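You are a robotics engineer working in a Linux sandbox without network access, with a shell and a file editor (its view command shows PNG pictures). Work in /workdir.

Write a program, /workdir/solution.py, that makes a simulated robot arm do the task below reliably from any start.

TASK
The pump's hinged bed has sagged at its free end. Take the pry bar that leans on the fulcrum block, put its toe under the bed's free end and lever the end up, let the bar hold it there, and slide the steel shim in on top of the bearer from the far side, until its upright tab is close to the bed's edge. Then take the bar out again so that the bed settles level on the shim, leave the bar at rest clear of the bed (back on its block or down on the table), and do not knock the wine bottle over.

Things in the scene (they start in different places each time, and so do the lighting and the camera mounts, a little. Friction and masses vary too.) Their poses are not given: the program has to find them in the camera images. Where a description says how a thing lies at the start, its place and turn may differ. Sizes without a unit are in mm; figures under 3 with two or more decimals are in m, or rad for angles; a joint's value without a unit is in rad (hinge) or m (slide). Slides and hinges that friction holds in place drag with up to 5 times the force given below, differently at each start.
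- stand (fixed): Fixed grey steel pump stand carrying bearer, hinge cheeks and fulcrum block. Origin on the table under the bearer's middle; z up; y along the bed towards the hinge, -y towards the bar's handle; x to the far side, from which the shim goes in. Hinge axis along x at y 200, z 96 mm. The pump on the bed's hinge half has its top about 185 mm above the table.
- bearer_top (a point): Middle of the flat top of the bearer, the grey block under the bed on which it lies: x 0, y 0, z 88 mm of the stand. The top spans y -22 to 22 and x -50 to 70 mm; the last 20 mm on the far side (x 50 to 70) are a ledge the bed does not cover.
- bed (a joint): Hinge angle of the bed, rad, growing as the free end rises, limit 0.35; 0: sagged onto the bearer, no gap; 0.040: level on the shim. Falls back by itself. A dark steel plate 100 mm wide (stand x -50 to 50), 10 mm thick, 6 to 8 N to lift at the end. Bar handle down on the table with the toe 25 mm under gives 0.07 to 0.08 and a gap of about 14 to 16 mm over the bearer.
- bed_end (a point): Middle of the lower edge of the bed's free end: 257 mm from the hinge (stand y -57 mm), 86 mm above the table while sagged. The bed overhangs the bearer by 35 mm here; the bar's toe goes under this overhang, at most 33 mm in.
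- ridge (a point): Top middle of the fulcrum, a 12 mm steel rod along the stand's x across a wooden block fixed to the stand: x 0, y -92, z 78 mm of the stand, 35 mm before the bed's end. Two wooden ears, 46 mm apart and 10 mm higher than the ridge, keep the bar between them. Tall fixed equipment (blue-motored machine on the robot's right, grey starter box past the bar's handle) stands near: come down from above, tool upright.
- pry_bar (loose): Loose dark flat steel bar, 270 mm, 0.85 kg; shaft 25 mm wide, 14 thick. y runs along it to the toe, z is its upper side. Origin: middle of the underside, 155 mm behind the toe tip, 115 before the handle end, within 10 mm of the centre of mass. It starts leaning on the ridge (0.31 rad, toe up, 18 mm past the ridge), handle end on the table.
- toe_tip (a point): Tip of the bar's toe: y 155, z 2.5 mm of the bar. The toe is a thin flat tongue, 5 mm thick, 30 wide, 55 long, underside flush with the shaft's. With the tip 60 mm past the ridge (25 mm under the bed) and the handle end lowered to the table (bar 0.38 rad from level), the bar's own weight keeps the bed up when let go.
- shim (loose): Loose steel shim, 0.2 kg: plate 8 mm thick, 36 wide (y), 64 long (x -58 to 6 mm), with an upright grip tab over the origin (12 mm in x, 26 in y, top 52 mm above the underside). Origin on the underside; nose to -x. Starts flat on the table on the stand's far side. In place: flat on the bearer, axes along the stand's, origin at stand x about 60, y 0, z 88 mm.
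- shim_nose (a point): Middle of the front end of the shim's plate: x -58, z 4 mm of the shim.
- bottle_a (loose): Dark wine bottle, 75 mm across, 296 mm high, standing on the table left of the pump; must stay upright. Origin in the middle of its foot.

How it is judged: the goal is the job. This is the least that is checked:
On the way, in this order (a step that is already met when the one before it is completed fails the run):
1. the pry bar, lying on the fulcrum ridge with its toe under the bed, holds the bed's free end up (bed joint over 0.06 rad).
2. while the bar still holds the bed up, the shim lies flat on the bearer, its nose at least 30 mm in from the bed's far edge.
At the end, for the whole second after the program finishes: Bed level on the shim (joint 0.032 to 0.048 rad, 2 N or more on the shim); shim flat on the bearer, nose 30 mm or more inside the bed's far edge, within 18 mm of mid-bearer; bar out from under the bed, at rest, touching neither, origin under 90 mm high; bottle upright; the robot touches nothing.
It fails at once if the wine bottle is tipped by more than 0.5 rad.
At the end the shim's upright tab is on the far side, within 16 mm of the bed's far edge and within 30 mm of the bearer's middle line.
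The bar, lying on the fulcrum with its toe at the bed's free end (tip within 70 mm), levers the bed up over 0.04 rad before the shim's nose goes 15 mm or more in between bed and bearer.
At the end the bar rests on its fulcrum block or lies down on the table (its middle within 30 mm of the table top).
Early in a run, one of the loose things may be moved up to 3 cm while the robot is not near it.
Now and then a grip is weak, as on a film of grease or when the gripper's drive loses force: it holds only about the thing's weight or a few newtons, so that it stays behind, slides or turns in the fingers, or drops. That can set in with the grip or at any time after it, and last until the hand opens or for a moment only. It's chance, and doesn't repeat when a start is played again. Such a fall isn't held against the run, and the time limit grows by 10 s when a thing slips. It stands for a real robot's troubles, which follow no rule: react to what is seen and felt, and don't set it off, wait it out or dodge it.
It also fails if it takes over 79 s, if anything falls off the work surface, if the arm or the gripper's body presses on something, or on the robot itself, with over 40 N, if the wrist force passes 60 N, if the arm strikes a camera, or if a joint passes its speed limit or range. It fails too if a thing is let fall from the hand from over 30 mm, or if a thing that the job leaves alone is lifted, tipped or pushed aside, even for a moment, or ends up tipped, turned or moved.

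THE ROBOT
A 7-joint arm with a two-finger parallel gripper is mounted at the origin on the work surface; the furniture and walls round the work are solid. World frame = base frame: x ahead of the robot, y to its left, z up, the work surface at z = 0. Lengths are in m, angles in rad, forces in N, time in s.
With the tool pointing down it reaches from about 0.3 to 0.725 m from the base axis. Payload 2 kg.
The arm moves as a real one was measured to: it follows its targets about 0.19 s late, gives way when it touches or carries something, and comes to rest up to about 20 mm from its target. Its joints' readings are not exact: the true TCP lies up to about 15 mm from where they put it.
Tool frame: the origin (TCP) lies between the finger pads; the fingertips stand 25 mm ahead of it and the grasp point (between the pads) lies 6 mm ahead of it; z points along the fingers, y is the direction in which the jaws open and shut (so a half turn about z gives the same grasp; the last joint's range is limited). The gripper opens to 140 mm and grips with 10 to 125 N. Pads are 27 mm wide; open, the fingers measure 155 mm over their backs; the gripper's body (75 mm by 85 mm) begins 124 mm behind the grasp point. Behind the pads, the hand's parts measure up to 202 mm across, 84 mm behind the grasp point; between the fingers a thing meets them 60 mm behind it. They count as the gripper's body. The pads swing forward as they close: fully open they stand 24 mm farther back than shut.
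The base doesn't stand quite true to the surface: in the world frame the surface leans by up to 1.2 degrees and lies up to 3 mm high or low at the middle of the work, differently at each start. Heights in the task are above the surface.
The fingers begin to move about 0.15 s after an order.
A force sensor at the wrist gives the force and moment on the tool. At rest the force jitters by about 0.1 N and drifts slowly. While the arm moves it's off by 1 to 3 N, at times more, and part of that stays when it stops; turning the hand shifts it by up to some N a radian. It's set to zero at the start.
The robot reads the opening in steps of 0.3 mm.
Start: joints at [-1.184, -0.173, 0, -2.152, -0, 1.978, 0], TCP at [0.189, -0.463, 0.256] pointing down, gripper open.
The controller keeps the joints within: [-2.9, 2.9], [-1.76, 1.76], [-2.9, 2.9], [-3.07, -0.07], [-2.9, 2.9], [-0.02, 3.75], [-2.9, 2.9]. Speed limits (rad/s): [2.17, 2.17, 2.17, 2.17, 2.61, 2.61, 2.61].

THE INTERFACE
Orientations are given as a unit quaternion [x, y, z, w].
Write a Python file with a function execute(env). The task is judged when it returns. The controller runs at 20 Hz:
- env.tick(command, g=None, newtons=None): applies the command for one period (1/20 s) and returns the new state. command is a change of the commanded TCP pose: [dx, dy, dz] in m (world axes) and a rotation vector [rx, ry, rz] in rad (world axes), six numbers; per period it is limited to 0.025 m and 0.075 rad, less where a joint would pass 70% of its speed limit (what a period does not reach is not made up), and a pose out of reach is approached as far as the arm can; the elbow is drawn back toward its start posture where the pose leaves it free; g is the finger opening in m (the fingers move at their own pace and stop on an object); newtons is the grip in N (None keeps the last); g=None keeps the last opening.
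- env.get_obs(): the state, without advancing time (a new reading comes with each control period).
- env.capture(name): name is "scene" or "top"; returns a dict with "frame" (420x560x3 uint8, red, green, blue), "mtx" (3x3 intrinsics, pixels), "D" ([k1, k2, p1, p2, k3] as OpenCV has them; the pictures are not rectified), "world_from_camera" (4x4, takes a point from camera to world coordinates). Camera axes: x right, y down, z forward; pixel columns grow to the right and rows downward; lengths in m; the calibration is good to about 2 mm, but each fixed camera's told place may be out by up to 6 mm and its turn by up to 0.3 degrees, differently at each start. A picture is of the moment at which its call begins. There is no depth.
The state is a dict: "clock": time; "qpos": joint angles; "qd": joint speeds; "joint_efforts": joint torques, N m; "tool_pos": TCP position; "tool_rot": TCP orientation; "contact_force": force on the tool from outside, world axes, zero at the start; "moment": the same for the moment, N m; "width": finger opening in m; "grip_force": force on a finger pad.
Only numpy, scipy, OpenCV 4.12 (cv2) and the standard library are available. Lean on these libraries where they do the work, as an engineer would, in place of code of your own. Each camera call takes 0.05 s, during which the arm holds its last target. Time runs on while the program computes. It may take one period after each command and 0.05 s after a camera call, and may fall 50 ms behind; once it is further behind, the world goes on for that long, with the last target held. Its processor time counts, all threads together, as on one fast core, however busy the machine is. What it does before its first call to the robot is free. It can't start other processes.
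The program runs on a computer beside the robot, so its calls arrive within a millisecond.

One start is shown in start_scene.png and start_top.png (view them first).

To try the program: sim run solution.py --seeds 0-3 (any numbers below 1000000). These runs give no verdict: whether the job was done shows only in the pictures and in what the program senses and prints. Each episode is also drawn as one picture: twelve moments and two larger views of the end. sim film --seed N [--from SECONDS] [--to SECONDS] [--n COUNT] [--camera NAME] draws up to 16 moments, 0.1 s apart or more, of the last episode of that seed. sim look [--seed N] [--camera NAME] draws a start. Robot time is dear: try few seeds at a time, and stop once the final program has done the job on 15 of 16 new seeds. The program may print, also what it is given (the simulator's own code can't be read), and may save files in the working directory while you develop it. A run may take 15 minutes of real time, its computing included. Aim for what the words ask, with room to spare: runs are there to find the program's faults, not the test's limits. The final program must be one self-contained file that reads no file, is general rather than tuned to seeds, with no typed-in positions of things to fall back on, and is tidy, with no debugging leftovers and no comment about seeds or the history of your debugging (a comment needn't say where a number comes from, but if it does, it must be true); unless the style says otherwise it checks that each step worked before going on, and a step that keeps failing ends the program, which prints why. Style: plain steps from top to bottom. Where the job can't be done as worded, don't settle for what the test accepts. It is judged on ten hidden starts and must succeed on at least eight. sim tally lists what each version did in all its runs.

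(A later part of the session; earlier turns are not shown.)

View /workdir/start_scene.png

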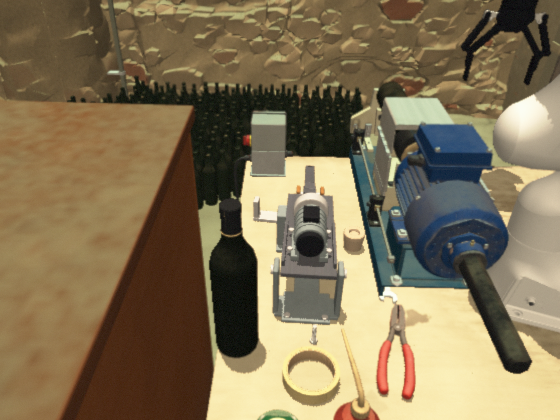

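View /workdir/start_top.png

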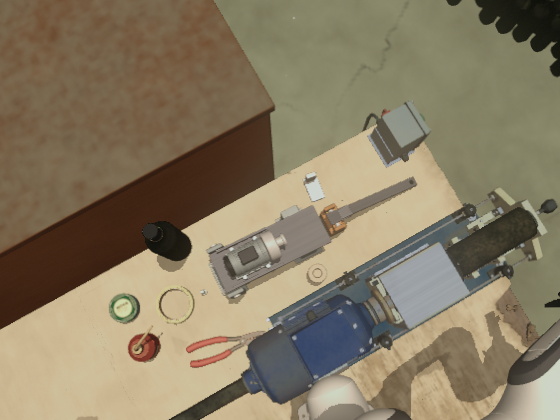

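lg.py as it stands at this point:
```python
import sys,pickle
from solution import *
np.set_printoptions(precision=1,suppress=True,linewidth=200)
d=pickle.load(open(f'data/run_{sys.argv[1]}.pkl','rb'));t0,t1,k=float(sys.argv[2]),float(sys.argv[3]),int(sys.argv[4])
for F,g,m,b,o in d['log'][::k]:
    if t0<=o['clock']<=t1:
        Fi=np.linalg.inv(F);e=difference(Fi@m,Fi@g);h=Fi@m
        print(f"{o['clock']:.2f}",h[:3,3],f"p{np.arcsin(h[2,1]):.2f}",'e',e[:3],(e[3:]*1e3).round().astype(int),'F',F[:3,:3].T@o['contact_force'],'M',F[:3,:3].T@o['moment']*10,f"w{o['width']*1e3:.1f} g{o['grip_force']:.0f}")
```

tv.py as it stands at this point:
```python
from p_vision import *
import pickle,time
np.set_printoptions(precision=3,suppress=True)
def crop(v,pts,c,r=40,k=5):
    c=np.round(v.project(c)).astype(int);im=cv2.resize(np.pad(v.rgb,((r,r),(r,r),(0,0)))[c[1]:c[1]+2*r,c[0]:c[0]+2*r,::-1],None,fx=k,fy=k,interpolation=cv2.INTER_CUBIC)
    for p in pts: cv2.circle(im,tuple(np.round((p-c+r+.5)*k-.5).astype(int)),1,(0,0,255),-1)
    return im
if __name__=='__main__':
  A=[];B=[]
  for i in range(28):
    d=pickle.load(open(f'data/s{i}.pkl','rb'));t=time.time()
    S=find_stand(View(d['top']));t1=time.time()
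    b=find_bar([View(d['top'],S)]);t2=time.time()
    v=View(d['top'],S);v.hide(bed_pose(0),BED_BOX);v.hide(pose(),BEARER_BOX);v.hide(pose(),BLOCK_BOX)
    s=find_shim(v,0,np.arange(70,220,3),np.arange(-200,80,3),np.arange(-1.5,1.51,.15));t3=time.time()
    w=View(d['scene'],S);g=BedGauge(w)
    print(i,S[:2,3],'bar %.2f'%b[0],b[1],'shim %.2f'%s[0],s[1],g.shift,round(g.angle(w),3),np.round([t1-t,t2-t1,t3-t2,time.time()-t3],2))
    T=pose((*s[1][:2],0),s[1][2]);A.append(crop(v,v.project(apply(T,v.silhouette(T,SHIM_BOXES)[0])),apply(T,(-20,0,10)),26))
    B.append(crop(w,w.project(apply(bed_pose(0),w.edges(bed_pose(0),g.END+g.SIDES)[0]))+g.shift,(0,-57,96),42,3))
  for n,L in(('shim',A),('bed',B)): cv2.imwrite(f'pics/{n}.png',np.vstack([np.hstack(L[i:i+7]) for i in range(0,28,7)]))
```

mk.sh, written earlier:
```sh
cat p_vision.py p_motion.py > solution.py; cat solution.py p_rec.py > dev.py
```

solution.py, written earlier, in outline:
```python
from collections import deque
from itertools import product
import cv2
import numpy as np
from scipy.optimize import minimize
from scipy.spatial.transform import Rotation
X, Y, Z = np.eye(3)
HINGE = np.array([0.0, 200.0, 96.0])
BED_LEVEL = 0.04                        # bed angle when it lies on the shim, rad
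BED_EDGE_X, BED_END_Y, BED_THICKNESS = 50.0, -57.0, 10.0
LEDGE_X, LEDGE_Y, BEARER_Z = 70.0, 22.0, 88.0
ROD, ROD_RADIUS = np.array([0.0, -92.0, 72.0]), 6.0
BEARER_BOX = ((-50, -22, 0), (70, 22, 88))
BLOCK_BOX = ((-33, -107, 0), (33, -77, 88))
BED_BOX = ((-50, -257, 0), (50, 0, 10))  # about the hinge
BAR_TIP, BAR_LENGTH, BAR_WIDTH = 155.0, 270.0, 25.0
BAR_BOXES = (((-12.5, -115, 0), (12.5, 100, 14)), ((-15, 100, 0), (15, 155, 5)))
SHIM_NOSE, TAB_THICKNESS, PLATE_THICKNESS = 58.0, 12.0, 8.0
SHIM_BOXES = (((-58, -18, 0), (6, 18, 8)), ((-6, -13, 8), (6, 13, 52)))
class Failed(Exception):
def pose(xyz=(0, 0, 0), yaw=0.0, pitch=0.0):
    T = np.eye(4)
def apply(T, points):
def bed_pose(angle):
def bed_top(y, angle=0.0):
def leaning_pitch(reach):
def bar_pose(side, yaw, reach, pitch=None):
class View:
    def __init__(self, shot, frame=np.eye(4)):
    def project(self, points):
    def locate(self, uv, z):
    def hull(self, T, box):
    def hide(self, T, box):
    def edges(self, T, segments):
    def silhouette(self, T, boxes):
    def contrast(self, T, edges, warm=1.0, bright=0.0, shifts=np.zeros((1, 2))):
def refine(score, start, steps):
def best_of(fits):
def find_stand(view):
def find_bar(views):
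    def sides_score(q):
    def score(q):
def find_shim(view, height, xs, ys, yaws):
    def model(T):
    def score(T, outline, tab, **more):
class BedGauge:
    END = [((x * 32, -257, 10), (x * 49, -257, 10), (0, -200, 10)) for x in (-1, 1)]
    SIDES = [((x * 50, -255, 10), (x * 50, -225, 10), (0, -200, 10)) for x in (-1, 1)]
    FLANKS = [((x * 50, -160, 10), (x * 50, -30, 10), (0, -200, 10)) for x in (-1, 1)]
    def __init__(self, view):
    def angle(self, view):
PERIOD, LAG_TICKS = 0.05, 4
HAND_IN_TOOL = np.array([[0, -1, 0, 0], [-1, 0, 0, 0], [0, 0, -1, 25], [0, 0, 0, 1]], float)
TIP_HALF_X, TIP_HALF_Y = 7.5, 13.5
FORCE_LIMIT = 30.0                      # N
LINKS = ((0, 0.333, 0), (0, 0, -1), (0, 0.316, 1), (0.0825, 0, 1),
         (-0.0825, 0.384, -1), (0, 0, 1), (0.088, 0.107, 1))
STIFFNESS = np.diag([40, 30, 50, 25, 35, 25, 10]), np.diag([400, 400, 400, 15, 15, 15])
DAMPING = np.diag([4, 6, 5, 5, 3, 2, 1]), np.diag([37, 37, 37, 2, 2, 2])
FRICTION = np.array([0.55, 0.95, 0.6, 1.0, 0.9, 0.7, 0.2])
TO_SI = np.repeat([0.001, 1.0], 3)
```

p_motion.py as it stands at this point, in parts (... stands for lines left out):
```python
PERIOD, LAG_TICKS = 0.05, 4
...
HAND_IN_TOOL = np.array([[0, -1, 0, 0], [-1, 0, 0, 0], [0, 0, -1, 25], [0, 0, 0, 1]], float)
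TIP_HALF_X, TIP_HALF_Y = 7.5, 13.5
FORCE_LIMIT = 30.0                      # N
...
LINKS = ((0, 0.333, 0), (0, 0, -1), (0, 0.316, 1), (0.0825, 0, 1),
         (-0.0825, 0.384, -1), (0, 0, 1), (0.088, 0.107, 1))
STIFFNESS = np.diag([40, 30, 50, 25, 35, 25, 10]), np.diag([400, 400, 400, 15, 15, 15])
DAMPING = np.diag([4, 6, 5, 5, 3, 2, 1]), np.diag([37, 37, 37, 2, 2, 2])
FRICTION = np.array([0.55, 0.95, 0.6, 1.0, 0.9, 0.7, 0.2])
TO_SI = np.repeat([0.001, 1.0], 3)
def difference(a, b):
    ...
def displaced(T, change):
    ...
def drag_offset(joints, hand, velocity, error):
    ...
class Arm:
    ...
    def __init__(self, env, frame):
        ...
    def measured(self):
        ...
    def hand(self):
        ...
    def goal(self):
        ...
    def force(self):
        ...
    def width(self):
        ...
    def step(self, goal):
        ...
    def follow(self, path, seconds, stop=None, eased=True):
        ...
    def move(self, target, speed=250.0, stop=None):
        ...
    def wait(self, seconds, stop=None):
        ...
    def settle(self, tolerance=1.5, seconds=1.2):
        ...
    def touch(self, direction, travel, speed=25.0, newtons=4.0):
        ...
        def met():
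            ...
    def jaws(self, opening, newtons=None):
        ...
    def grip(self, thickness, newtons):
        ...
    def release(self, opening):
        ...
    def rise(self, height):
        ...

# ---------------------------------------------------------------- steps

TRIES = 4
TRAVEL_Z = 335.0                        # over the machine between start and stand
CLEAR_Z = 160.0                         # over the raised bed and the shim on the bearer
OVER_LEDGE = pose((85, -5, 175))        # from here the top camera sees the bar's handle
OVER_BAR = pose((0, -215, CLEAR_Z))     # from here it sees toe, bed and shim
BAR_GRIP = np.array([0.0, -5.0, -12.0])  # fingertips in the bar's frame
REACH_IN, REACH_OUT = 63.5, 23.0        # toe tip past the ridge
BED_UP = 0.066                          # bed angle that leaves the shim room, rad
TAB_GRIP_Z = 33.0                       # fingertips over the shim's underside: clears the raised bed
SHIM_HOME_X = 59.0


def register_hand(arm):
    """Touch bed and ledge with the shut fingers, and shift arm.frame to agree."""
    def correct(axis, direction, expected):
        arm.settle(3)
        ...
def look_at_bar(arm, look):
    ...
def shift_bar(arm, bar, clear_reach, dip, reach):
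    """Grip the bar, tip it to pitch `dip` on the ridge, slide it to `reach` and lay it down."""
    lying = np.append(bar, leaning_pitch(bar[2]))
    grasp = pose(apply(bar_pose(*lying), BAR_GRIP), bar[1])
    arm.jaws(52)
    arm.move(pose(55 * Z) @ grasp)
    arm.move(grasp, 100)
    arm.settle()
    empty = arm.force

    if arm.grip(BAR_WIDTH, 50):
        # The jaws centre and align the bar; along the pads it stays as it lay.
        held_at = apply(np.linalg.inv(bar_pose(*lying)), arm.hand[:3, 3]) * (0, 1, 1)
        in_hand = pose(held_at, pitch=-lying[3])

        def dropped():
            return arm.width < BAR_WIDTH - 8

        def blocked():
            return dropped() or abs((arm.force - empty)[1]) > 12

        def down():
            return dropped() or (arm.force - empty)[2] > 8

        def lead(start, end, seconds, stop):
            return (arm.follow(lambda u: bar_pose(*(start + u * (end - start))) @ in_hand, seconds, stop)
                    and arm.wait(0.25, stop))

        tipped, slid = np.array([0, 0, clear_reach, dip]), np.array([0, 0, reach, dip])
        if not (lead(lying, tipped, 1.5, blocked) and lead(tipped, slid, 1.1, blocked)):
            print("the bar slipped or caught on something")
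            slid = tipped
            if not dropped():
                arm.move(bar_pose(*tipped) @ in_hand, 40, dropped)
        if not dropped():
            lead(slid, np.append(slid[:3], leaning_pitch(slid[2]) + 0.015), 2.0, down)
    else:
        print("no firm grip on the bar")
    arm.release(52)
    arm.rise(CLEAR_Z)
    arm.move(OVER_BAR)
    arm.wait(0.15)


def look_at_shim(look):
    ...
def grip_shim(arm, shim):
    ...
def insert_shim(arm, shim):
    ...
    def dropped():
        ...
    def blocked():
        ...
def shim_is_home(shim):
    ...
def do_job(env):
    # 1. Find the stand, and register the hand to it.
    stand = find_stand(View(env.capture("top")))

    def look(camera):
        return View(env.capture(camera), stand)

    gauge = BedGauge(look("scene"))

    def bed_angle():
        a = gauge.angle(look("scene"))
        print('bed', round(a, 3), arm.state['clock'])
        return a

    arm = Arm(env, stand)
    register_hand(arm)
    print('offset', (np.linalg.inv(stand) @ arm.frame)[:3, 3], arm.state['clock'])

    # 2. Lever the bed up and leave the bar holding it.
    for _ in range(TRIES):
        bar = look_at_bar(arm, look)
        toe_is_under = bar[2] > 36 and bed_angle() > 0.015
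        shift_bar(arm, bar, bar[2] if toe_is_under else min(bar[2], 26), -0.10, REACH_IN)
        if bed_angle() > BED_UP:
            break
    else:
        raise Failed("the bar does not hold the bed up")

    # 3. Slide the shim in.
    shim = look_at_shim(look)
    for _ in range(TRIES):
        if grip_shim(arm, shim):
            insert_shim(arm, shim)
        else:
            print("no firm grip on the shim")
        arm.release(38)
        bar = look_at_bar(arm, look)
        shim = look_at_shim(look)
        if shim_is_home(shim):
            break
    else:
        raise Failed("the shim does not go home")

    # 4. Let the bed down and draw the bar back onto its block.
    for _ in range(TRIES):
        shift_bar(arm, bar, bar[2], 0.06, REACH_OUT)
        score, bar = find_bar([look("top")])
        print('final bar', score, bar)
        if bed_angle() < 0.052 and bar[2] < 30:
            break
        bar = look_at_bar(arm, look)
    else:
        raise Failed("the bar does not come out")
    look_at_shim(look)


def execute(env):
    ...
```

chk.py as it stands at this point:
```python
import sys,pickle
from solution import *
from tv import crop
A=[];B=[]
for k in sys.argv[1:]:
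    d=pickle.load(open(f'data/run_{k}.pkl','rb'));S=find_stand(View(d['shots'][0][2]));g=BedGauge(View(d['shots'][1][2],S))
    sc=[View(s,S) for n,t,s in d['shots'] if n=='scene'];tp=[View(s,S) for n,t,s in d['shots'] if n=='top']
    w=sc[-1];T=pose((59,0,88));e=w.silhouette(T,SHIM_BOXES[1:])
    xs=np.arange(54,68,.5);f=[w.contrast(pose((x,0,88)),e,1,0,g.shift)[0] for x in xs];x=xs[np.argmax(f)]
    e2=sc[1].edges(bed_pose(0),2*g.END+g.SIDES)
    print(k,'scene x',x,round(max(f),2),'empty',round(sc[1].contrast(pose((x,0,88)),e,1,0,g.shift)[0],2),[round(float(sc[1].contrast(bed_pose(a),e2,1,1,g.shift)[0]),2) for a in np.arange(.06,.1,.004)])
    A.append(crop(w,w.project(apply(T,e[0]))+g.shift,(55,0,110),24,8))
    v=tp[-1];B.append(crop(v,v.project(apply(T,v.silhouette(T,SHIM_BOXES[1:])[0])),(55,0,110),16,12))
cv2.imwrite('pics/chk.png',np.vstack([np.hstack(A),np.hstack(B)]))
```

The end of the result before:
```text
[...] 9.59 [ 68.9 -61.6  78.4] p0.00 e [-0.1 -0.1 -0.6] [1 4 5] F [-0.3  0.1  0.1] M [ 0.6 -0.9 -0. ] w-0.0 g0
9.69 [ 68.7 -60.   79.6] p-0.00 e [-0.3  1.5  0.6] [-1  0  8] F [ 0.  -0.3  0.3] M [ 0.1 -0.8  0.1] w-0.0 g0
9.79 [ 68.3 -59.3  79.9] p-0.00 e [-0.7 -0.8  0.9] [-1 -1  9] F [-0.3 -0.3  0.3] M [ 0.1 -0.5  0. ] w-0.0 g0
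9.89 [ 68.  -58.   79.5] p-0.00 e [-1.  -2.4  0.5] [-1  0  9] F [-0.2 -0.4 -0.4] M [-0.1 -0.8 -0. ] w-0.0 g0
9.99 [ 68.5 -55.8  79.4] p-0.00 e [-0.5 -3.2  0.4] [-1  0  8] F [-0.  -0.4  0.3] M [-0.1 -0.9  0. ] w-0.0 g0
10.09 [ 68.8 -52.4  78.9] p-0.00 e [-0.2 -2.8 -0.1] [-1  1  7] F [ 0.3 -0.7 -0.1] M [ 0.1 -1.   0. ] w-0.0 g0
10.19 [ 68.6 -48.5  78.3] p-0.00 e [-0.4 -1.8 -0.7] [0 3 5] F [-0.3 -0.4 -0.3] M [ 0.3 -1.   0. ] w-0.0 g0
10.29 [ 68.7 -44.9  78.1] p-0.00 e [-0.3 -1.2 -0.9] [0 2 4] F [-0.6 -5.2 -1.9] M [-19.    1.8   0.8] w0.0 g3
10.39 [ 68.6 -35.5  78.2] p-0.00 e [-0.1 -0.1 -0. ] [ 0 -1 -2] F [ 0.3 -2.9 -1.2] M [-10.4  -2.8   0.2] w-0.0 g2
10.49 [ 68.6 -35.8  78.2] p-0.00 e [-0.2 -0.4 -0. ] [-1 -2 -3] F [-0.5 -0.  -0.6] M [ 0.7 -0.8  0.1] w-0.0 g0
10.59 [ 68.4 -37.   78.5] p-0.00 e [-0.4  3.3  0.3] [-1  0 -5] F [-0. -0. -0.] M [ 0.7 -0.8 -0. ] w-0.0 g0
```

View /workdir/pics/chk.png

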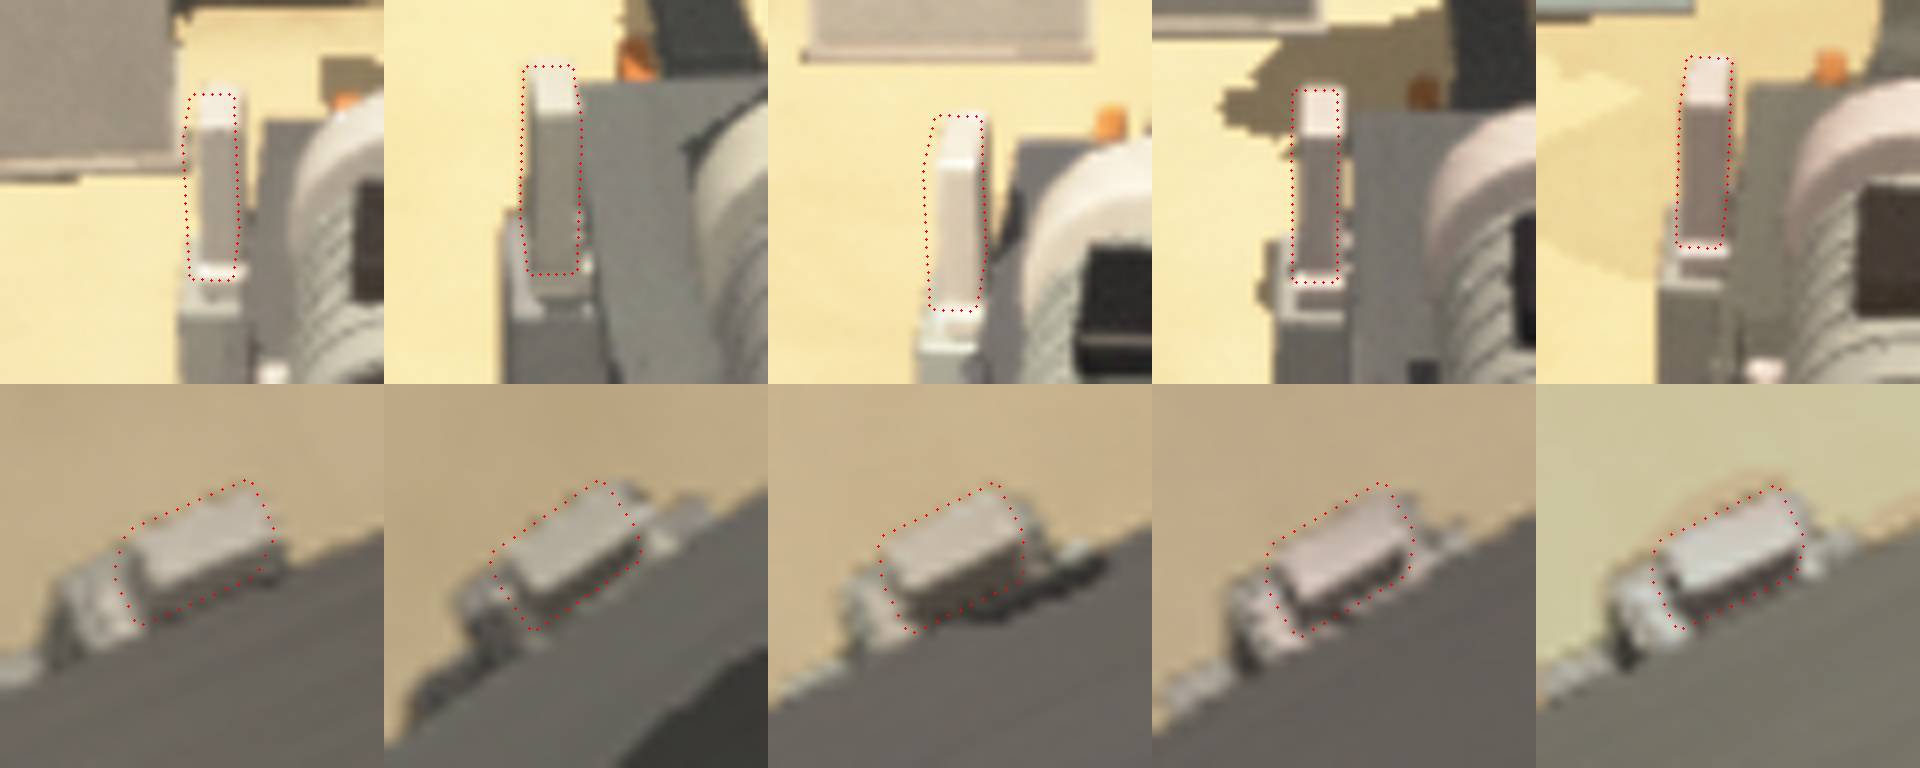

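```bash
cd /workdir; python3 - <<'E'
s=open('p_motion.py').read()
def rep(a,b):
    global s
    assert a in s,a
    s=s.replace(a,b)
rep("OVER_BAR = pose((0, -215, CLEAR_Z))     #","OVER_BAR = pose((0, -270, 185))         #")
rep("REACH_IN, REACH_OUT = 63.5, 23.0","REACH_IN, REACH_OUT = 65.0, 24.0")
rep("SHIM_HOME_X = 59.0","SHIM_HOME_X = 60.0")
rep("""            lead(slid, np.append(slid[:3], leaning_pitch(slid[2]) + 0.015), 2.0, down)
""","""            lead(slid, np.append(slid[:3], leaning_pitch(slid[2]) + 0.01), 2.0, down)
            lowered = arm.goal
            arm.follow(lambda u: pose(-12 * u * Z) @ lowered, 0.8, unloaded, eased=False)
""")
rep("""        def lead(""","""        def unloaded():
            return (arm.force - empty)[2] > -2.5

        def lead(""")
rep("""    arm.move(pose(55 * Z) @ grasp)
""","""    arm.move(pose(70 * Z) @ grasp)
""")
rep("""    arm = Arm(env, stand)
""","""    print('bar0', find_bar([look("top")])); look_at_shim(look)
    arm = Arm(env, stand)
""")
open('p_motion.py','w').write(s)
E
sh mk.sh; sim run dev.py --seeds 5-16 | sed 's/np.float64//g;s/array//g' | grep -v drawn
```

```text
seed 5: ran (50.11 s, 2.36 s of it while the program computed)
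  peaks (forces smoothed over 0.04 s; joint_speed as a share of its limit): {'wrist_N': 11.03, 'joint_speed': 0.42}
  printed:
    bar0 ((1.3347361087799072), ([-1.134, -0.002, 24.275]))
    shim ((0.9536226987838745), ([123.211, -71.655,  -0.204])) ((0.20808997750282288), ([69.206,  5.038, -0.008]))
    offset [ 8.441 -7.295  3.823] 11.25
    bar 2.06 [-0.971 -0.003 23.958] 13.7
    bed 0.076 24.5167
    shim ((0.9677428007125854), ([122.868, -71.877,  -0.216])) ((0.2093096226453781), ([69.211,  5.081, -0.002]))
    plate [124.584 -73.029   7.059]
    ledge [112.709  -0.128 119.694] [112.709  -0.128 119.694]
    in [ 59.524  -0.152 121.149] [ 1.149 -0.297 -3.67 ]
    bar 1.6 [ 1.251 -0.004 68.24 ] 37.2417
    shim ((0.44510945677757263), ([143.961, -77.277,  -1.463])) ((0.46899884939193726), ([58.635, -0.25 ,  0.011]))
    final bar 0.7032572031021118 [ 4.13  -0.02  19.358]
    bed 0.042 48.25
    shim ((0.4426620304584503), ([143.758, -77.537,  -1.482])) ((0.4655741751194), ([58.482, -0.481,  0.084]))
    key c959fc
seed 6: ran (50.83 s, 2.48 s of it while the program computed)
  peaks (forces smoothed over 0.04 s; joint_speed as a share of its limit): {'wrist_N': 11.35, 'joint_speed': 0.38}
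  printed:
    bar0 ((1.277778148651123), ([ 3.356, -0.008, 22.307]))
    shim ((1.060516357421875), ([ 134.118, -124.276,    0.233])) ((0.16344909369945526), ([55.963, -2.155,  0.061]))
    offset [ 6.15  -5.642  7.094] 11.225
    bar 1.79 [ 2.999 -0.006 21.858] 13.675
    bed 0.082 24.6333
    shim ((1.061036229133606), ([ 134.125, -124.21 ,    0.229])) ((0.16923575103282928), ([57.297, -2.969,  0.08 ]))
    plate [ 135.299 -125.45     5.602]
    ledge [113.266   0.222 118.457] [113.266   0.222 118.457]
    in [ 59.518  -0.12  119.93 ] [ 0.629 -0.072 -3.333]
    bar 1.44 [ 1.518  0.009 64.311] 37.925
    shim ((0.3752383291721344), ([196.682, -28.261,   1.485])) ((0.481350302696228), ([59.729, -1.276, -0.013]))
    final bar 0.6698232293128967 [ 4.085 -0.019 21.958]
    bed 0.04 48.95
    shim ((0.37497907876968384), ([196.269, -28.094,   1.525])) ((0.4806746244430542), ([59.751, -1.372, -0.022]))
    key 804ae9
seed 7: ran (51.39 s, 2.94 s of it while the program computed)
  peaks (forces smoothed over 0.04 s; joint_speed as a share of its limit): {'wrist_N': 11.17, 'joint_speed': 0.37}
  printed:
    bar0 ((1.56735098361969), ([-3.823,  0.021, 22.45 ]))
    shim ((0.992609977722168), ([ 139.652, -100.677,   -0.137])) ((0.19102130830287933), ([57.376, 25.313, -0.331]))
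    offset [ 4.318 -9.458  5.015] 11.475
    bar 2.66 [-3.785  0.021 22.589] 13.925
    bed 0.078 25.2833
    shim ((1.0049941539764404), ([ 139.533, -100.703,   -0.137])) ((0.19636939465999603), ([56.586, 23.778, -0.309]))
    plate [ 140.935 -101.921    8.29 ]
    ledge [112.713   0.017 119.812] [112.713   0.017 119.812]
    in [ 59.479   0.135 121.2  ] [ 1.309 -0.666 -3.222]
    bar 1.78 [ 1.471  0.014 63.413] 38.3
    shim ((0.41737717390060425), ([139.604,  24.12 ,  -1.346])) ((0.41503018140792847), ([58.764, -1.129, -0.016]))
    final bar 1.0522319078445435 [ 4.497 -0.005 22.112]
    bed 0.05 49.5167
    shim ((0.41630151867866516), ([139.381,  23.6  ,  -1.355])) ((0.4143969714641571), ([58.712, -1.147, -0.022]))
    key 9b642e
seed 8: ran (62.73 s, 2.53 s of it while the program computed)
  peaks (forces smoothed over 0.04 s; joint_speed as a share of its limit): {'wrist_N': 19.22, 'joint_speed': 0.38}
  printed:
    bar0 ((1.451650619506836), ([ 2.654, -0.003, 21.239]))
    shim ((1.111759901046753), ([115.507, -99.207,  -0.144])) ((0.1547779142856598), ([56.33 , -2.249,  0.034]))
    offset [ 8.591 -7.066  4.533] 11.325
    bar 2.1 [ 2.413 -0.002 21.088] 13.775
    the bar slipped or caught on something
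    bed 0.0 24.2333
    bar 2.04 [ 3.922 -0.009 20.129] 26.8833
    bed 0.082 37.25
    shim ((1.090010166168213), ([115.465, -99.275,  -0.146])) ((0.21127091348171234), ([56.93 , -2.752, -0.074]))
    plate [ 116.731 -100.31     6.716]
    ledge [113.67    0.276 118.709] [113.67    0.276 118.709]
    in [ 59.665   0.018 120.174] [ 1.665 -0.544 -3.773]
    bar 1.63 [ 0.421  0.01  66.345] 50.0083
    shim ((0.4120539426803589), ([153.932, -62.297,  -1.459])) ((0.5025151968002319), ([59.825, -0.33 , -0.045]))
    final bar 0.7964522242546082 [ 3.37  -0.01  19.167]
    bed 0.04 60.8833
    shim ((0.407920241355896), ([153.944, -62.097,  -1.458])) ((0.5012075304985046), ([59.942, -0.468, -0.033]))
    key 1c5223
seed 9: ran (50.83 s, 2.88 s of it while the program computed)
  peaks (forces smoothed over 0.04 s; joint_speed as a share of its limit): {'wrist_N': 10.36, 'joint_speed': 0.42}
  printed:
    bar0 ((1.5073481798171997), ([-1.879,  0.013, 21.127]))
    shim ((1.037521243095398), ([ 111.948, -103.061,   -0.258])) ((0.18589891493320465), ([57.244, -2.614, -0.035]))
    offset [-0.773 -7.57   4.428] 11.85
    bar 2.19 [-1.92   0.014 20.863] 14.3
    bed 0.08 24.9667
    shim ((1.0428320169448853), ([ 111.948, -103.061,   -0.258])) ((0.2252720296382904), ([57.356, -3.378,  0.064]))
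    plate [ 112.979 -104.113    6.155]
    ledge [113.727   0.659 118.331] [113.727   0.659 118.331]
    in [ 59.644  -0.013 119.797] [ 0.678 -0.331 -3.133]
    bar 1.71 [ 0.435  0.009 65.292] 38.0917
    shim ((0.41384145617485046), ([155.006, -46.208,  -1.441])) ((0.4504941701889038), ([60.085, -1.332, -0.036]))
    final bar 0.7823219299316406 [ 3.839 -0.023 21.492]
    bed 0.042 48.9583
    shim ((0.4098237156867981), ([153.782, -45.165,  -1.474])) ((0.4485720098018646), ([60.267, -1.166, -0.03 ]))
    key b7903b
seed 10: ran (50.11 s, 2.31 s of it while the program computed)
  peaks (forces smoothed over 0.04 s; joint_speed as a share of its limit): {'wrist_N': 10.95, 'joint_speed': 0.37}
  printed:
    bar0 ((1.3564293384552002), ([-0.942,  0.02 , 22.557]))
    shim ((0.9273954033851624), ([126.928, -61.937,  -0.096])) ((0.17602674663066864), ([56.215, -2.357, -0.026]))
    offset [  5.451 -11.033   5.821] 10.725
    bar 1.99 [-1.443  0.023 22.228] 13.175
    bed 0.084 24.45
    shim ((0.9259212613105774), ([126.661, -62.666,  -0.11 ])) ((0.2807161211967468), ([56.355, -2.017,  0.057]))
    plate [127.975 -63.79    5.609]
    ledge None [113.35    0.331 118.154]
    in [ 59.304  -0.074 119.327] [ 0.806 -0.877 -2.261]
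    bar 1.6 [ 1.698  0.003 67.908] 37.425
    shim ((0.36269187927246094), ([147.528,  33.066,  -1.38 ])) ((0.4409254193305969), ([58.927, -1.174, -0.077]))
    final bar 0.8157095313072205 [ 3.947 -0.015 20.319]
    bed 0.042 48.2667
    shim ((0.35359910130500793), ([148.058,  31.806,  -1.364])) ((0.4312095046043396), ([59.346, -0.304, -0.029]))
    key 0ae9ab
seed 11: ran (49.47 s, 2.07 s of it while the program computed)
  peaks (forces smoothed over 0.04 s; joint_speed as a share of its limit): {'wrist_N': 11.49, 'joint_speed': 0.38}
  printed:
    bar0 ((1.5242007970809937), ([ 0.15 , -0.012, 19.991]))
    shim ((0.9927574396133423), ([143.648, -89.658,   0.019])) ((0.18398500978946686), ([56.176, -2.518,  0.096]))
    offset [ 14.878 -12.394   2.147] 10.2917
    bar 2.57 [-0.2  -0.01 20.  ] 12.7417
    bed 0.074 23.65
    shim ((1.0014069080352783), ([143.758, -89.619,   0.02 ])) ((0.20305973291397095), ([55.922, -2.016, -0.054]))
    plate [145.261 -90.927   9.026]
    ledge [112.965   0.237 119.596] [112.965   0.237 119.596]
    in [ 59.518   0.004 121.022] [ 0.903 -0.417 -4.427]
    bar 1.79 [ 2.894  0.001 63.143] 36.5417
    shim ((0.40311169624328613), ([151.257,  15.269,  -1.371])) ((0.4400818943977356), ([59.664, -1.05 , -0.048]))
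    final bar 1.0038747787475586 [ 4.628 -0.007 22.208]
    bed 0.038 47.5917
    shim ((0.3997848629951477), ([151.845,  14.849,  -1.34 ])) ((0.4401087164878845), ([59.736, -1.139, -0.045]))
    key 988c07
seed 12: ran (50.01 s, 2.41 s of it while the program computed)
  peaks (forces smoothed over 0.04 s; joint_speed as a share of its limit): {'wrist_N': 11.43, 'joint_speed': 0.38}
  printed:
    bar0 ((1.4679251909255981), ([ 0.779, -0.012, 21.75 ]))
    shim ((1.1009374856948853), ([142.463, -71.793,   0.038])) ((0.1935218721628189), ([56.216, 23.619, -0.307]))
    offset [  5.551 -11.023   5.541] 11.0167
    bar 2.31 [ 0.379 -0.009 20.866] 13.4667
    bed 0.08 24.3167
    shim ((1.104239821434021), ([142.247, -71.7  ,   0.041])) ((0.20863699913024902), ([55.879, 23.263, -0.171]))
    plate [143.827 -73.077   9.376]
    ledge [113.602   0.103 119.634] [113.602   0.103 119.634]
    in [ 59.574   0.097 121.073] [ 1.261  0.282 -4.281]
    bar 1.74 [ 1.787  0.003 64.868] 37.15
    shim ((0.40891432762145996), ([153.926, -36.559,  -1.362])) ((0.45745623111724854), ([58.512, -0.474, -0.032]))
    final bar 0.8649963736534119 [ 3.714 -0.019 20.313]
    bed 0.042 48.1583
    shim ((0.40444236993789673), ([153.824, -36.722,  -1.35 ])) ((0.4569209814071655), ([58.569, -0.337, -0.023]))
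    key 6e2353
seed 13: ran (49.98 s, 2.17 s of it while the program computed)
  peaks (forces smoothed over 0.04 s; joint_speed as a share of its limit): {'wrist_N': 9.11, 'joint_speed': 0.37}
  printed:
    bar0 ((1.4088420867919922), ([-0.194, -0.019, 22.448]))
    shim ((0.9290743470191956), ([141.85 , -60.738,   0.198])) ((0.17509886622428894), ([56.131, -2.179,  0.014]))
    offset [ 1.606 -9.033  4.538] 10.9333
    bar 1.97 [-0.303 -0.019 21.195] 13.3833
    bed 0.084 24.35
    shim ((0.9333629012107849), ([141.976, -60.656,   0.199])) ((0.2106565237045288), ([56.203, -2.234,  0.042]))
    plate [143.215 -62.046   6.058]
    ledge [112.904  -0.426 118.478] [112.904  -0.426 118.478]
    in [ 59.676   0.562 119.909] [ 0.717  0.073 -3.411]
    bar 1.48 [ 0.73   0.003 67.393] 37.125
    shim ((0.35322198271751404), ([152.02 ,  18.553,  -1.435])) ((0.3930462598800659), ([59.778, -1.451,  0.015]))
    final bar 0.725527286529541 [ 3.847 -0.018 20.069]
    bed 0.042 48.15
    shim ((0.3502311706542969), ([152.249,  18.52 ,  -1.425])) ((0.3916108012199402), ([59.619, -1.483,  0.032]))
    key d92a9d
seed 14: ran (49.65 s, 1.95 s of it while the program computed)
  peaks (forces smoothed over 0.04 s; joint_speed as a share of its limit): {'wrist_N': 11.6, 'joint_speed': 0.42}
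  printed:
    bar0 ((1.5044240951538086), ([ 0.006,  0.009, 21.58 ]))
    shim ((1.0111843347549438), ([126.97 , -92.841,  -0.261])) ((0.2587296962738037), ([77.157,  0.252, -0.191]))
    offset [  4.35  -14.501   4.047] 10.9167
    bar 2.25 [-0.509  0.011 21.277] 13.3667
    bed 0.074 24.175
    shim ((1.0150777101516724), ([127.088, -92.524,  -0.254])) ((0.328621506690979), ([56.958, -3.221, -0.077]))
    plate [128.551 -93.872   8.561]
    ledge [113.68    0.504 119.126] [113.68    0.504 119.126]
    in [ 59.597   0.046 120.581] [ 1.237 -0.214 -3.706]
    bar 1.76 [ 3.146  0.005 63.232] 36.975
    shim ((0.420643150806427), ([149.097, -82.773,  -1.486])) ((0.4403948187828064), ([58.328, -1.041, -0.05 ]))
    final bar 0.8094264268875122 [ 4.159 -0.006 20.725]
    bed 0.038 47.8083
    shim ((0.41179731488227844), ([148.981, -83.164,  -1.488])) ((0.42934030294418335), ([58.368, -0.922, -0.048]))
    key 7c81f0
seed 15: ran (49.64 s, 2.39 s of it while the program computed)
  peaks (forces smoothed over 0.04 s; joint_speed as a share of its limit): {'wrist_N': 11.11, 'joint_speed': 0.38}
  printed:
    bar0 ((0.9577877521514893), ([ 1.48 ,  0.002, 23.379]))
    shim ((0.9803937673568726), ([127.822, -59.525,   0.218])) ((0.15466144680976868), ([67.9  ,  2.102,  0.301]))
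    offset [  7.038 -10.037   1.586] 11.1667
    bar 1.67 [ 1.346  0.003 22.743] 13.6167
    bed 0.078 24.275
    shim ((0.934667706489563), ([127.963, -59.552,   0.21 ])) ((0.1818298101425171), ([67.444,  0.929,  0.299]))
    plate [129.554 -60.778   7.311]
    ledge [112.981  -0.323 119.415] [112.981  -0.323 119.415]
    in [ 59.532  -0.155 120.883] [ 0.532 -0.672 -3.797]
    bar 1.31 [ 1.308  0.006 68.213] 36.8333
    shim ((0.34812793135643005), ([202.803, -38.791,   1.354])) ((0.45845672488212585), ([58.173, -1.376, -0.037]))
    final bar 0.6734232306480408 [ 4.731 -0.019 19.641]
    bed 0.042 47.7583
    shim ((0.3444913625717163), ([202.458, -38.938,   1.36 ])) ((0.4562583565711975), ([58.023, -1.947,  0.058]))
    key 869ab4
seed 16: ran (50.48 s, 2.68 s of it while the program computed)
  peaks (forces smoothed over 0.04 s; joint_speed as a share of its limit): {'wrist_N': 11.34, 'joint_speed': 0.37}
  printed:
    bar0 ((1.4702099561691284), ([-2.225,  0.014, 20.459]))
    shim ((0.8777940273284912), ([113.23 , -76.466,   0.142])) ((0.15174642205238342), ([55.392, -2.653,  0.001]))
    offset [11.221 -6.204  7.551] 11.425
    bar 2.37 [-2.188  0.014 20.767] 13.875
    bed 0.082 25.0
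    shim ((0.8827041983604431), ([113.425, -76.464,   0.142])) ((0.15968143939971924), ([55.717, -2.495,  0.108]))
    plate [114.641 -77.648   7.536]
    ledge None [112.89    0.394 118.949]
    in [ 59.119  -0.199 119.893] [ 0.6    0.921 -2.797]
    bar 1.7 [ 1.488  0.006 62.521] 37.7083
    shim ((0.4106357991695404), ([131.978, -20.367,  -1.481])) ((0.3980310559272766), ([59.552,  1.534, -0.063]))
    final bar 0.8878950476646423 [ 4.081 -0.016 23.65 ]
    bed 0.048 48.6417
    shim ((0.414450079202652), ([132.221, -20.867,  -1.477])) ((0.39820194244384766), ([59.226,  0.136, -0.054]))
    key b947b5
12 run
```

```bash
cd /workdir; python3 lg.py 1c5223 15.5 23 3; python3 - <<'E'
import pickle
from solution import *
from tv import crop
A=[]
for k in "9b642e b947b5 988c07 7c81f0 d92a9d c959fc".split():
    d=pickle.load(open(f'data/run_{k}.pkl','rb'));S=find_stand(View(d['shots'][0][2]));g=BedGauge(View(d['shots'][1][2],S))
    w=[View(s,S) for n,t,s in d['shots'] if n=='scene'][-1];e=w.edges(bed_pose(0),2*g.END+g.SIDES)
    print([round(float(w.contrast(bed_pose(a),e,1,1,g.shift)[0]),2) for a in np.arange(.028,.064,.004)])
    A.append(crop(w,w.project(apply(bed_pose(.04),e[0]))+g.shift,(5,-57,96),38,8))
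cv2.imwrite('pics/chk.png',np.vstack([np.hstack(A[:3]),np.hstack(A[3:])]))
E
```

View /workdir/pics/chk.png

```text
15.58 [   1.1 -221.6   17.5] p0.00 e [-1.   0.5 -5.4] [ 2  7 -4] F [ 0.7  0.3 -0.1] M [-0.4 -1.1 -0.1] w51.8 g0
15.73 [   2.5 -223.9   21.9] p-0.00 e [ 0.4 -1.8 -1.1] [-2  0 -3] F [ 0.2 -0.3 -0.1] M [-0.3 -0.5 -0. ] w51.8 g0
15.88 [   4.  -223.8   24.4] p-0.00 e [ 1.8 -1.7  1.5] [-3 -4 -2] F [ 0.7 -0.5  0.2] M [-0.1 -0.8 -0.1] w51.8 g0
16.03 [   4.3 -222.4   24.1] p-0.00 e [ 2.1 -0.3  1.1] [-2 -4  0] F [ 0.7 -0.1 -0.3] M [ 0.1 -0.7 -0.1] w51.8 g0
16.18 [   3.3 -222.1   23.5] p-0.00 e [ 1.2 -0.   0.5] [-1 -3 -1] F [ 0.5 -0.2 -0.1] M [-0.2 -0.7 -0. ] w51.8 g0
16.33 [   2.8 -222.9   23.5] p-0.00 e [ 0.6 -0.8  0.6] [-1 -3 -3] F [ 0.3 -0.4 -0. ] M [-0.2 -0.5 -0. ] w42.1 g0
16.48 [   0.8 -222.7   23.6] p0.00 e [-1.4 -0.6  0.7] [0 2 0] F [ 1.1 -1.8 -1.1] M [-5.6 -2.9 -0.3] w23.0 g51
16.63 [   0.9 -222.8   23.5] p0.00 e [-1.3 -0.7  0.6] [1 2 0] F [-0.8 -0.9 -0.1] M [-3.3  3.4  0.4] w23.0 g51
16.78 [   0.9 -222.8   23.5] p0.00 e [-1.3 -0.7  0.6] [1 1 0] F [-0.9 -0.9  0.5] M [-3.4  4.2  0.6] w23.0 g51
16.93 [   0.9 -222.7   23.5] p0.00 e [-1.3 -0.7  0.6] [ 1  1 -1] F [-0.8 -0.4  0.6] M [-1.7  3.2  0.4] w23.0 g51
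17.08 [   0.9 -222.9   23.5] p-0.00 e [-1.2  0.1 -0.7] [4 3 3] F [0.5 0.5 0.5] M [ 3.5  0.1 -1.6] w23.0 g51
17.23 [   1.1 -223.4   23.8] p-0.02 e [-0.9  0.8 -3.8] [12  2  4] F [ 1.4  1.2 -2.5] M [ 5.2 -4.8 -1.5] w23.0 g51
17.38 [   1.3 -224.4   24.7] p-0.05 e [-0.5  1.5 -8.5] [21  3  5] F [ 1.8  0.  -6.5] M [ 3.1 -4.9 -0.3] w23.0 g49
17.53 [  -0.8 -226.3   26.9] p-0.10 e [ -2.3   1.5 -13.5] [27 10  6] F [ 1.1  0.2 -5.7] M [ 9.4 -4.5 -1.6] w23.0 g50
17.68 [  -1.  -228.6   35.5] p-0.16 e [ -2.2   0.9 -13.2] [31 11  1] F [ 0.7  0.1 -7.7] M [ 6.7 -2.4  0.1] w23.0 g49
17.83 [  -2.1 -229.9   45.4] p-0.22 e [ -3.    0.8 -12. ] [29 12  2] F [ 0.8  0.  -8.2] M [10.5 -1.5 -0.3] w23.0 g49
17.98 [  -2.7 -229.4   54. ] p-0.28 e [ -3.2   1.9 -11.6] [28  9  1] F [ 0.1 -0.4 -8.1] M [12.7 -0.1 -0.6] w23.0 g49
18.13 [  -1.6 -226.9   62. ] p-0.33 e [ -1.9   4.5 -10.7] [29  5  1] F [ 0.2  0.6 -8.1] M [16.6 -1.4 -0.2] w23.0 g49
18.28 [  -0.5 -224.5   68.6] p-0.37 e [-0.6  6.8 -9.3] [24  5  2] F [ 0.7  0.9 -8.2] M [18.9 -1.5 -0.1] w23.0 g49
18.43 [   0.3 -226.5   73.8] p-0.40 e [ 0.3  4.7 -6.7] [11  2  0] F [ 0.4 -0.2 -8.3] M [18.1 -1.5 -0.2] w23.0 g49
18.58 [   0.5 -229.1   75.8] p-0.41 e [ 0.5  2.  -4.9] [3 1 1] F [ 0.5  0.1 -8.1] M [18.9 -1.4 -0.1] w23.0 g49
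18.73 [   0.  -229.5   76.4] p-0.42 e [ 0.   1.6 -4.3] [2 1 0] F [ 0.3  0.1 -8.4] M [19.3 -1.4 -0.1] w23.0 g49
18.88 [  -0.3 -229.8   77.7] p-0.42 e [-0.3 -0.9 -2.7] [ 1  1 -1] F [ 0.4 -0.1 -8.3] M [18.4 -1.2 -0.1] w23.0 g49
19.03 [  -0.6 -226.8   78.8] p-0.42 e [-0.6 -3.7 -1.1] [-1 -1 -5] F [-0.1 -0.6 -7.8] M [18.7 -1.3 -0.2] w23.0 g49
19.18 [  -0.6 -219.7   78.9] p-0.42 e [-0.6 -4.4 -0.2] [-1 -1 -4] F [-0.1  0.2 -8. ] M [19.1 -1.4 -0.2] w23.0 g49
19.33 [  -0.7 -213.5   79.9] p-0.42 e [-0.7 -7.2  1.7] [-4 -1 -5] F [  1.4  -7.5 -10.1] M [-5.1 -4.4  0.9] w23.0 g49
19.48 [  -1.9 -213.2   81.6] p-0.42 e [ -1.9 -15.3   4.3] [ -7  -2 -12] F [  1.3 -12.1 -10.1] M [-20.5  -3.9   1.7] w23.0 g49
19.63 [  -2.3 -212.9   82.2] p-0.43 e [-0.   0.1  0.3] [-1  0  0] F [  0.6 -11.7 -10.2] M [-20.5  -3.1   1.1] w23.0 g49
19.78 [  -2.8 -214.    82.5] p-0.43 e [-0.6 -0.4  0.6] [-3 -1 -2] F [-0.2  0.5 -7.9] M [19.5 -0.7 -0.5] w23.0 g50
19.93 [  -1.1 -215.    81.2] p-0.42 e [ 0.3  5.5 -0.2] [-1 -6 -9] F [ 0.4  1.5 -8.2] M [20.9 -1.5 -0.1] w23.0 g50
20.08 [   1.2 -220.3   80.1] p-0.42 e [ 1.5  8.6 -0.8] [ 0 -7 -9] F [ 1.1  0.8 -7.8] M [19.4 -2.5  0.6] w23.0 g50
20.23 [   0.3 -229.3   80. ] p-0.42 e [ 0.3  1.9 -0.6] [-1 -2 -7] F [ 0.2 -0.5 -8. ] M [17.8 -0.7 -0.5] w23.0 g50
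20.38 [  -0.4 -233.    79.4] p-0.41 e [-0.4 -1.7  0.4] [-5 -1 -6] F [-0.3 -0.3 -7.6] M [18.  -1.2 -0.2] w23.0 g50
20.53 [   0.6 -231.5   77. ] p-0.39 e [ 0.6 -0.1  1.2] [-9 -2 -2] F [-0.   0.6 -8.3] M [18.1 -1.4 -0.1] w23.0 g50
20.68 [   1.  -229.4   73.4] p-0.36 e [1. 2. 2.] [-13  -1  -1] F [ 0.6  1.3 -7.9] M [16.9 -1.4 -0.1] w23.0 g50
20.83 [   0.5 -229.5   68.7] p-0.33 e [0.5 1.8 2.9] [-16   0   0] F [ 0.6  0.2 -7.6] M [14.8 -1.3 -0.1] w23.0 g50
20.98 [  -0.3 -230.9   63.3] p-0.29 e [-0.3  0.   3.5] [-19   0   0] F [-0.4 -0.1 -7.8] M [12.4 -0.9 -0.2] w23.0 g50
21.13 [   0.  -232.1   57. ] p-0.24 e [ 0.  -2.   3.8] [-23  -2   0] F [ 0.2 -0.2 -8.2] M [ 9.7 -1.2 -0.1] w23.0 g50
21.28 [  -1.4 -231.5   50.3] p-0.20 e [-1.4 -2.4  3.8] [-24   5  -1] F [ 0.3 -0.4 -8. ] M [ 7.8 -0.8 -0.2] w23.0 g50
21.43 [  -0.7 -228.8   43.8] p-0.15 e [-0.7 -1.   3.6] [-21   6   0] F [ 0.7  0.4 -8. ] M [ 5.9 -1.3 -0.1] w23.0 g50
21.58 [   0.4 -226.9   37.6] p-0.10 e [ 0.4 -0.6  3.2] [-18   3   2] F [-0.5  0.  -8.2] M [ 3.4 -1.2 -0. ] w23.0 g50
21.73 [   0.4 -226.5   32. ] p-0.06 e [ 0.4 -1.7  2.5] [-15   1   3] F [ 0.1 -0.2 -8.2] M [ 1.3 -0.8 -0.1] w23.0 g50
21.88 [   0.3 -226.1   29.1] p-0.03 e [ 0.3 -2.6  3.5] [-13   0   2] F [-1.7  1.  -2.5] M [-1.9  6.1 -2. ] w23.0 g50
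22.03 [   0.1 -226.8   31.1] p-0.01 e [ 0.1 -4.2  8. ] [-13  -3  -1] F [-2.3  1.5 -1. ] M [ 0.4  9.8 -2.3] w23.0 g51
22.18 [   0.1 -226.3   30.3] p0.00 e [ 0.1 -4.   8.1] [-9 -8 -2] F [-1.9 -0.1 -3.3] M [-4.7  5.9 -1.6] w23.0 g50
22.33 [   0.  -224.7   27.5] p0.00 e [ 0.  -2.5  5.3] [-6 -5  0] F [-1.2 -0.  -3.9] M [-6.8  5.1 -1.4] w23.0 g50
22.48 [  -0.  -223.8   25.6] p0.01 e [ 0.1 -0.  -0.1] [0 0 0] F [-2.3  0.9  0.1] M [-2.  10.3 -1.6] w23.0 g50
22.63 [   0.  -223.9   25.7] p0.01 e [ 0.1 -0.1  0. ] [0 0 0] F [ 0.5  0.5 -1. ] M [ 0.4 -0.3 -0.1] w32.7 g0
22.78 [   2.7 -225.8   29. ] p0.00 e [ 2.8 -2.   3.3] [-5 -6  1] F [ 0.1 -0.7  0.1] M [-0.5 -0.8 -0. ] w51.8 g0
22.93 [   4.1 -227.    31.4] p-0.00 e [ 4.2 -3.1  5.7] [ -8 -10   1] F [ 0.1 -0.   0.3] M [ 0.2 -0.3 -0.1] w51.8 g0
[0.74, 0.97, 1.17, 1.3, 1.38, 1.4, 1.38, 1.27, 1.1]
[1.02, 1.29, 1.5, 1.62, 1.64, 1.66, 1.59, 1.41, 1.15]
[1.44, 1.54, 1.59, 1.58, 1.53, 1.38, 1.14, 0.88, 0.7]
[0.78, 1.07, 1.2, 1.2, 1.13, 0.96, 0.71, 0.5, 0.33]
[1.23, 1.39, 1.46, 1.48, 1.47, 1.4, 1.27, 1.05, 0.82]
[0.99, 1.35, 1.52, 1.56, 1.56, 1.46, 1.28, 1.05, 0.79]
```

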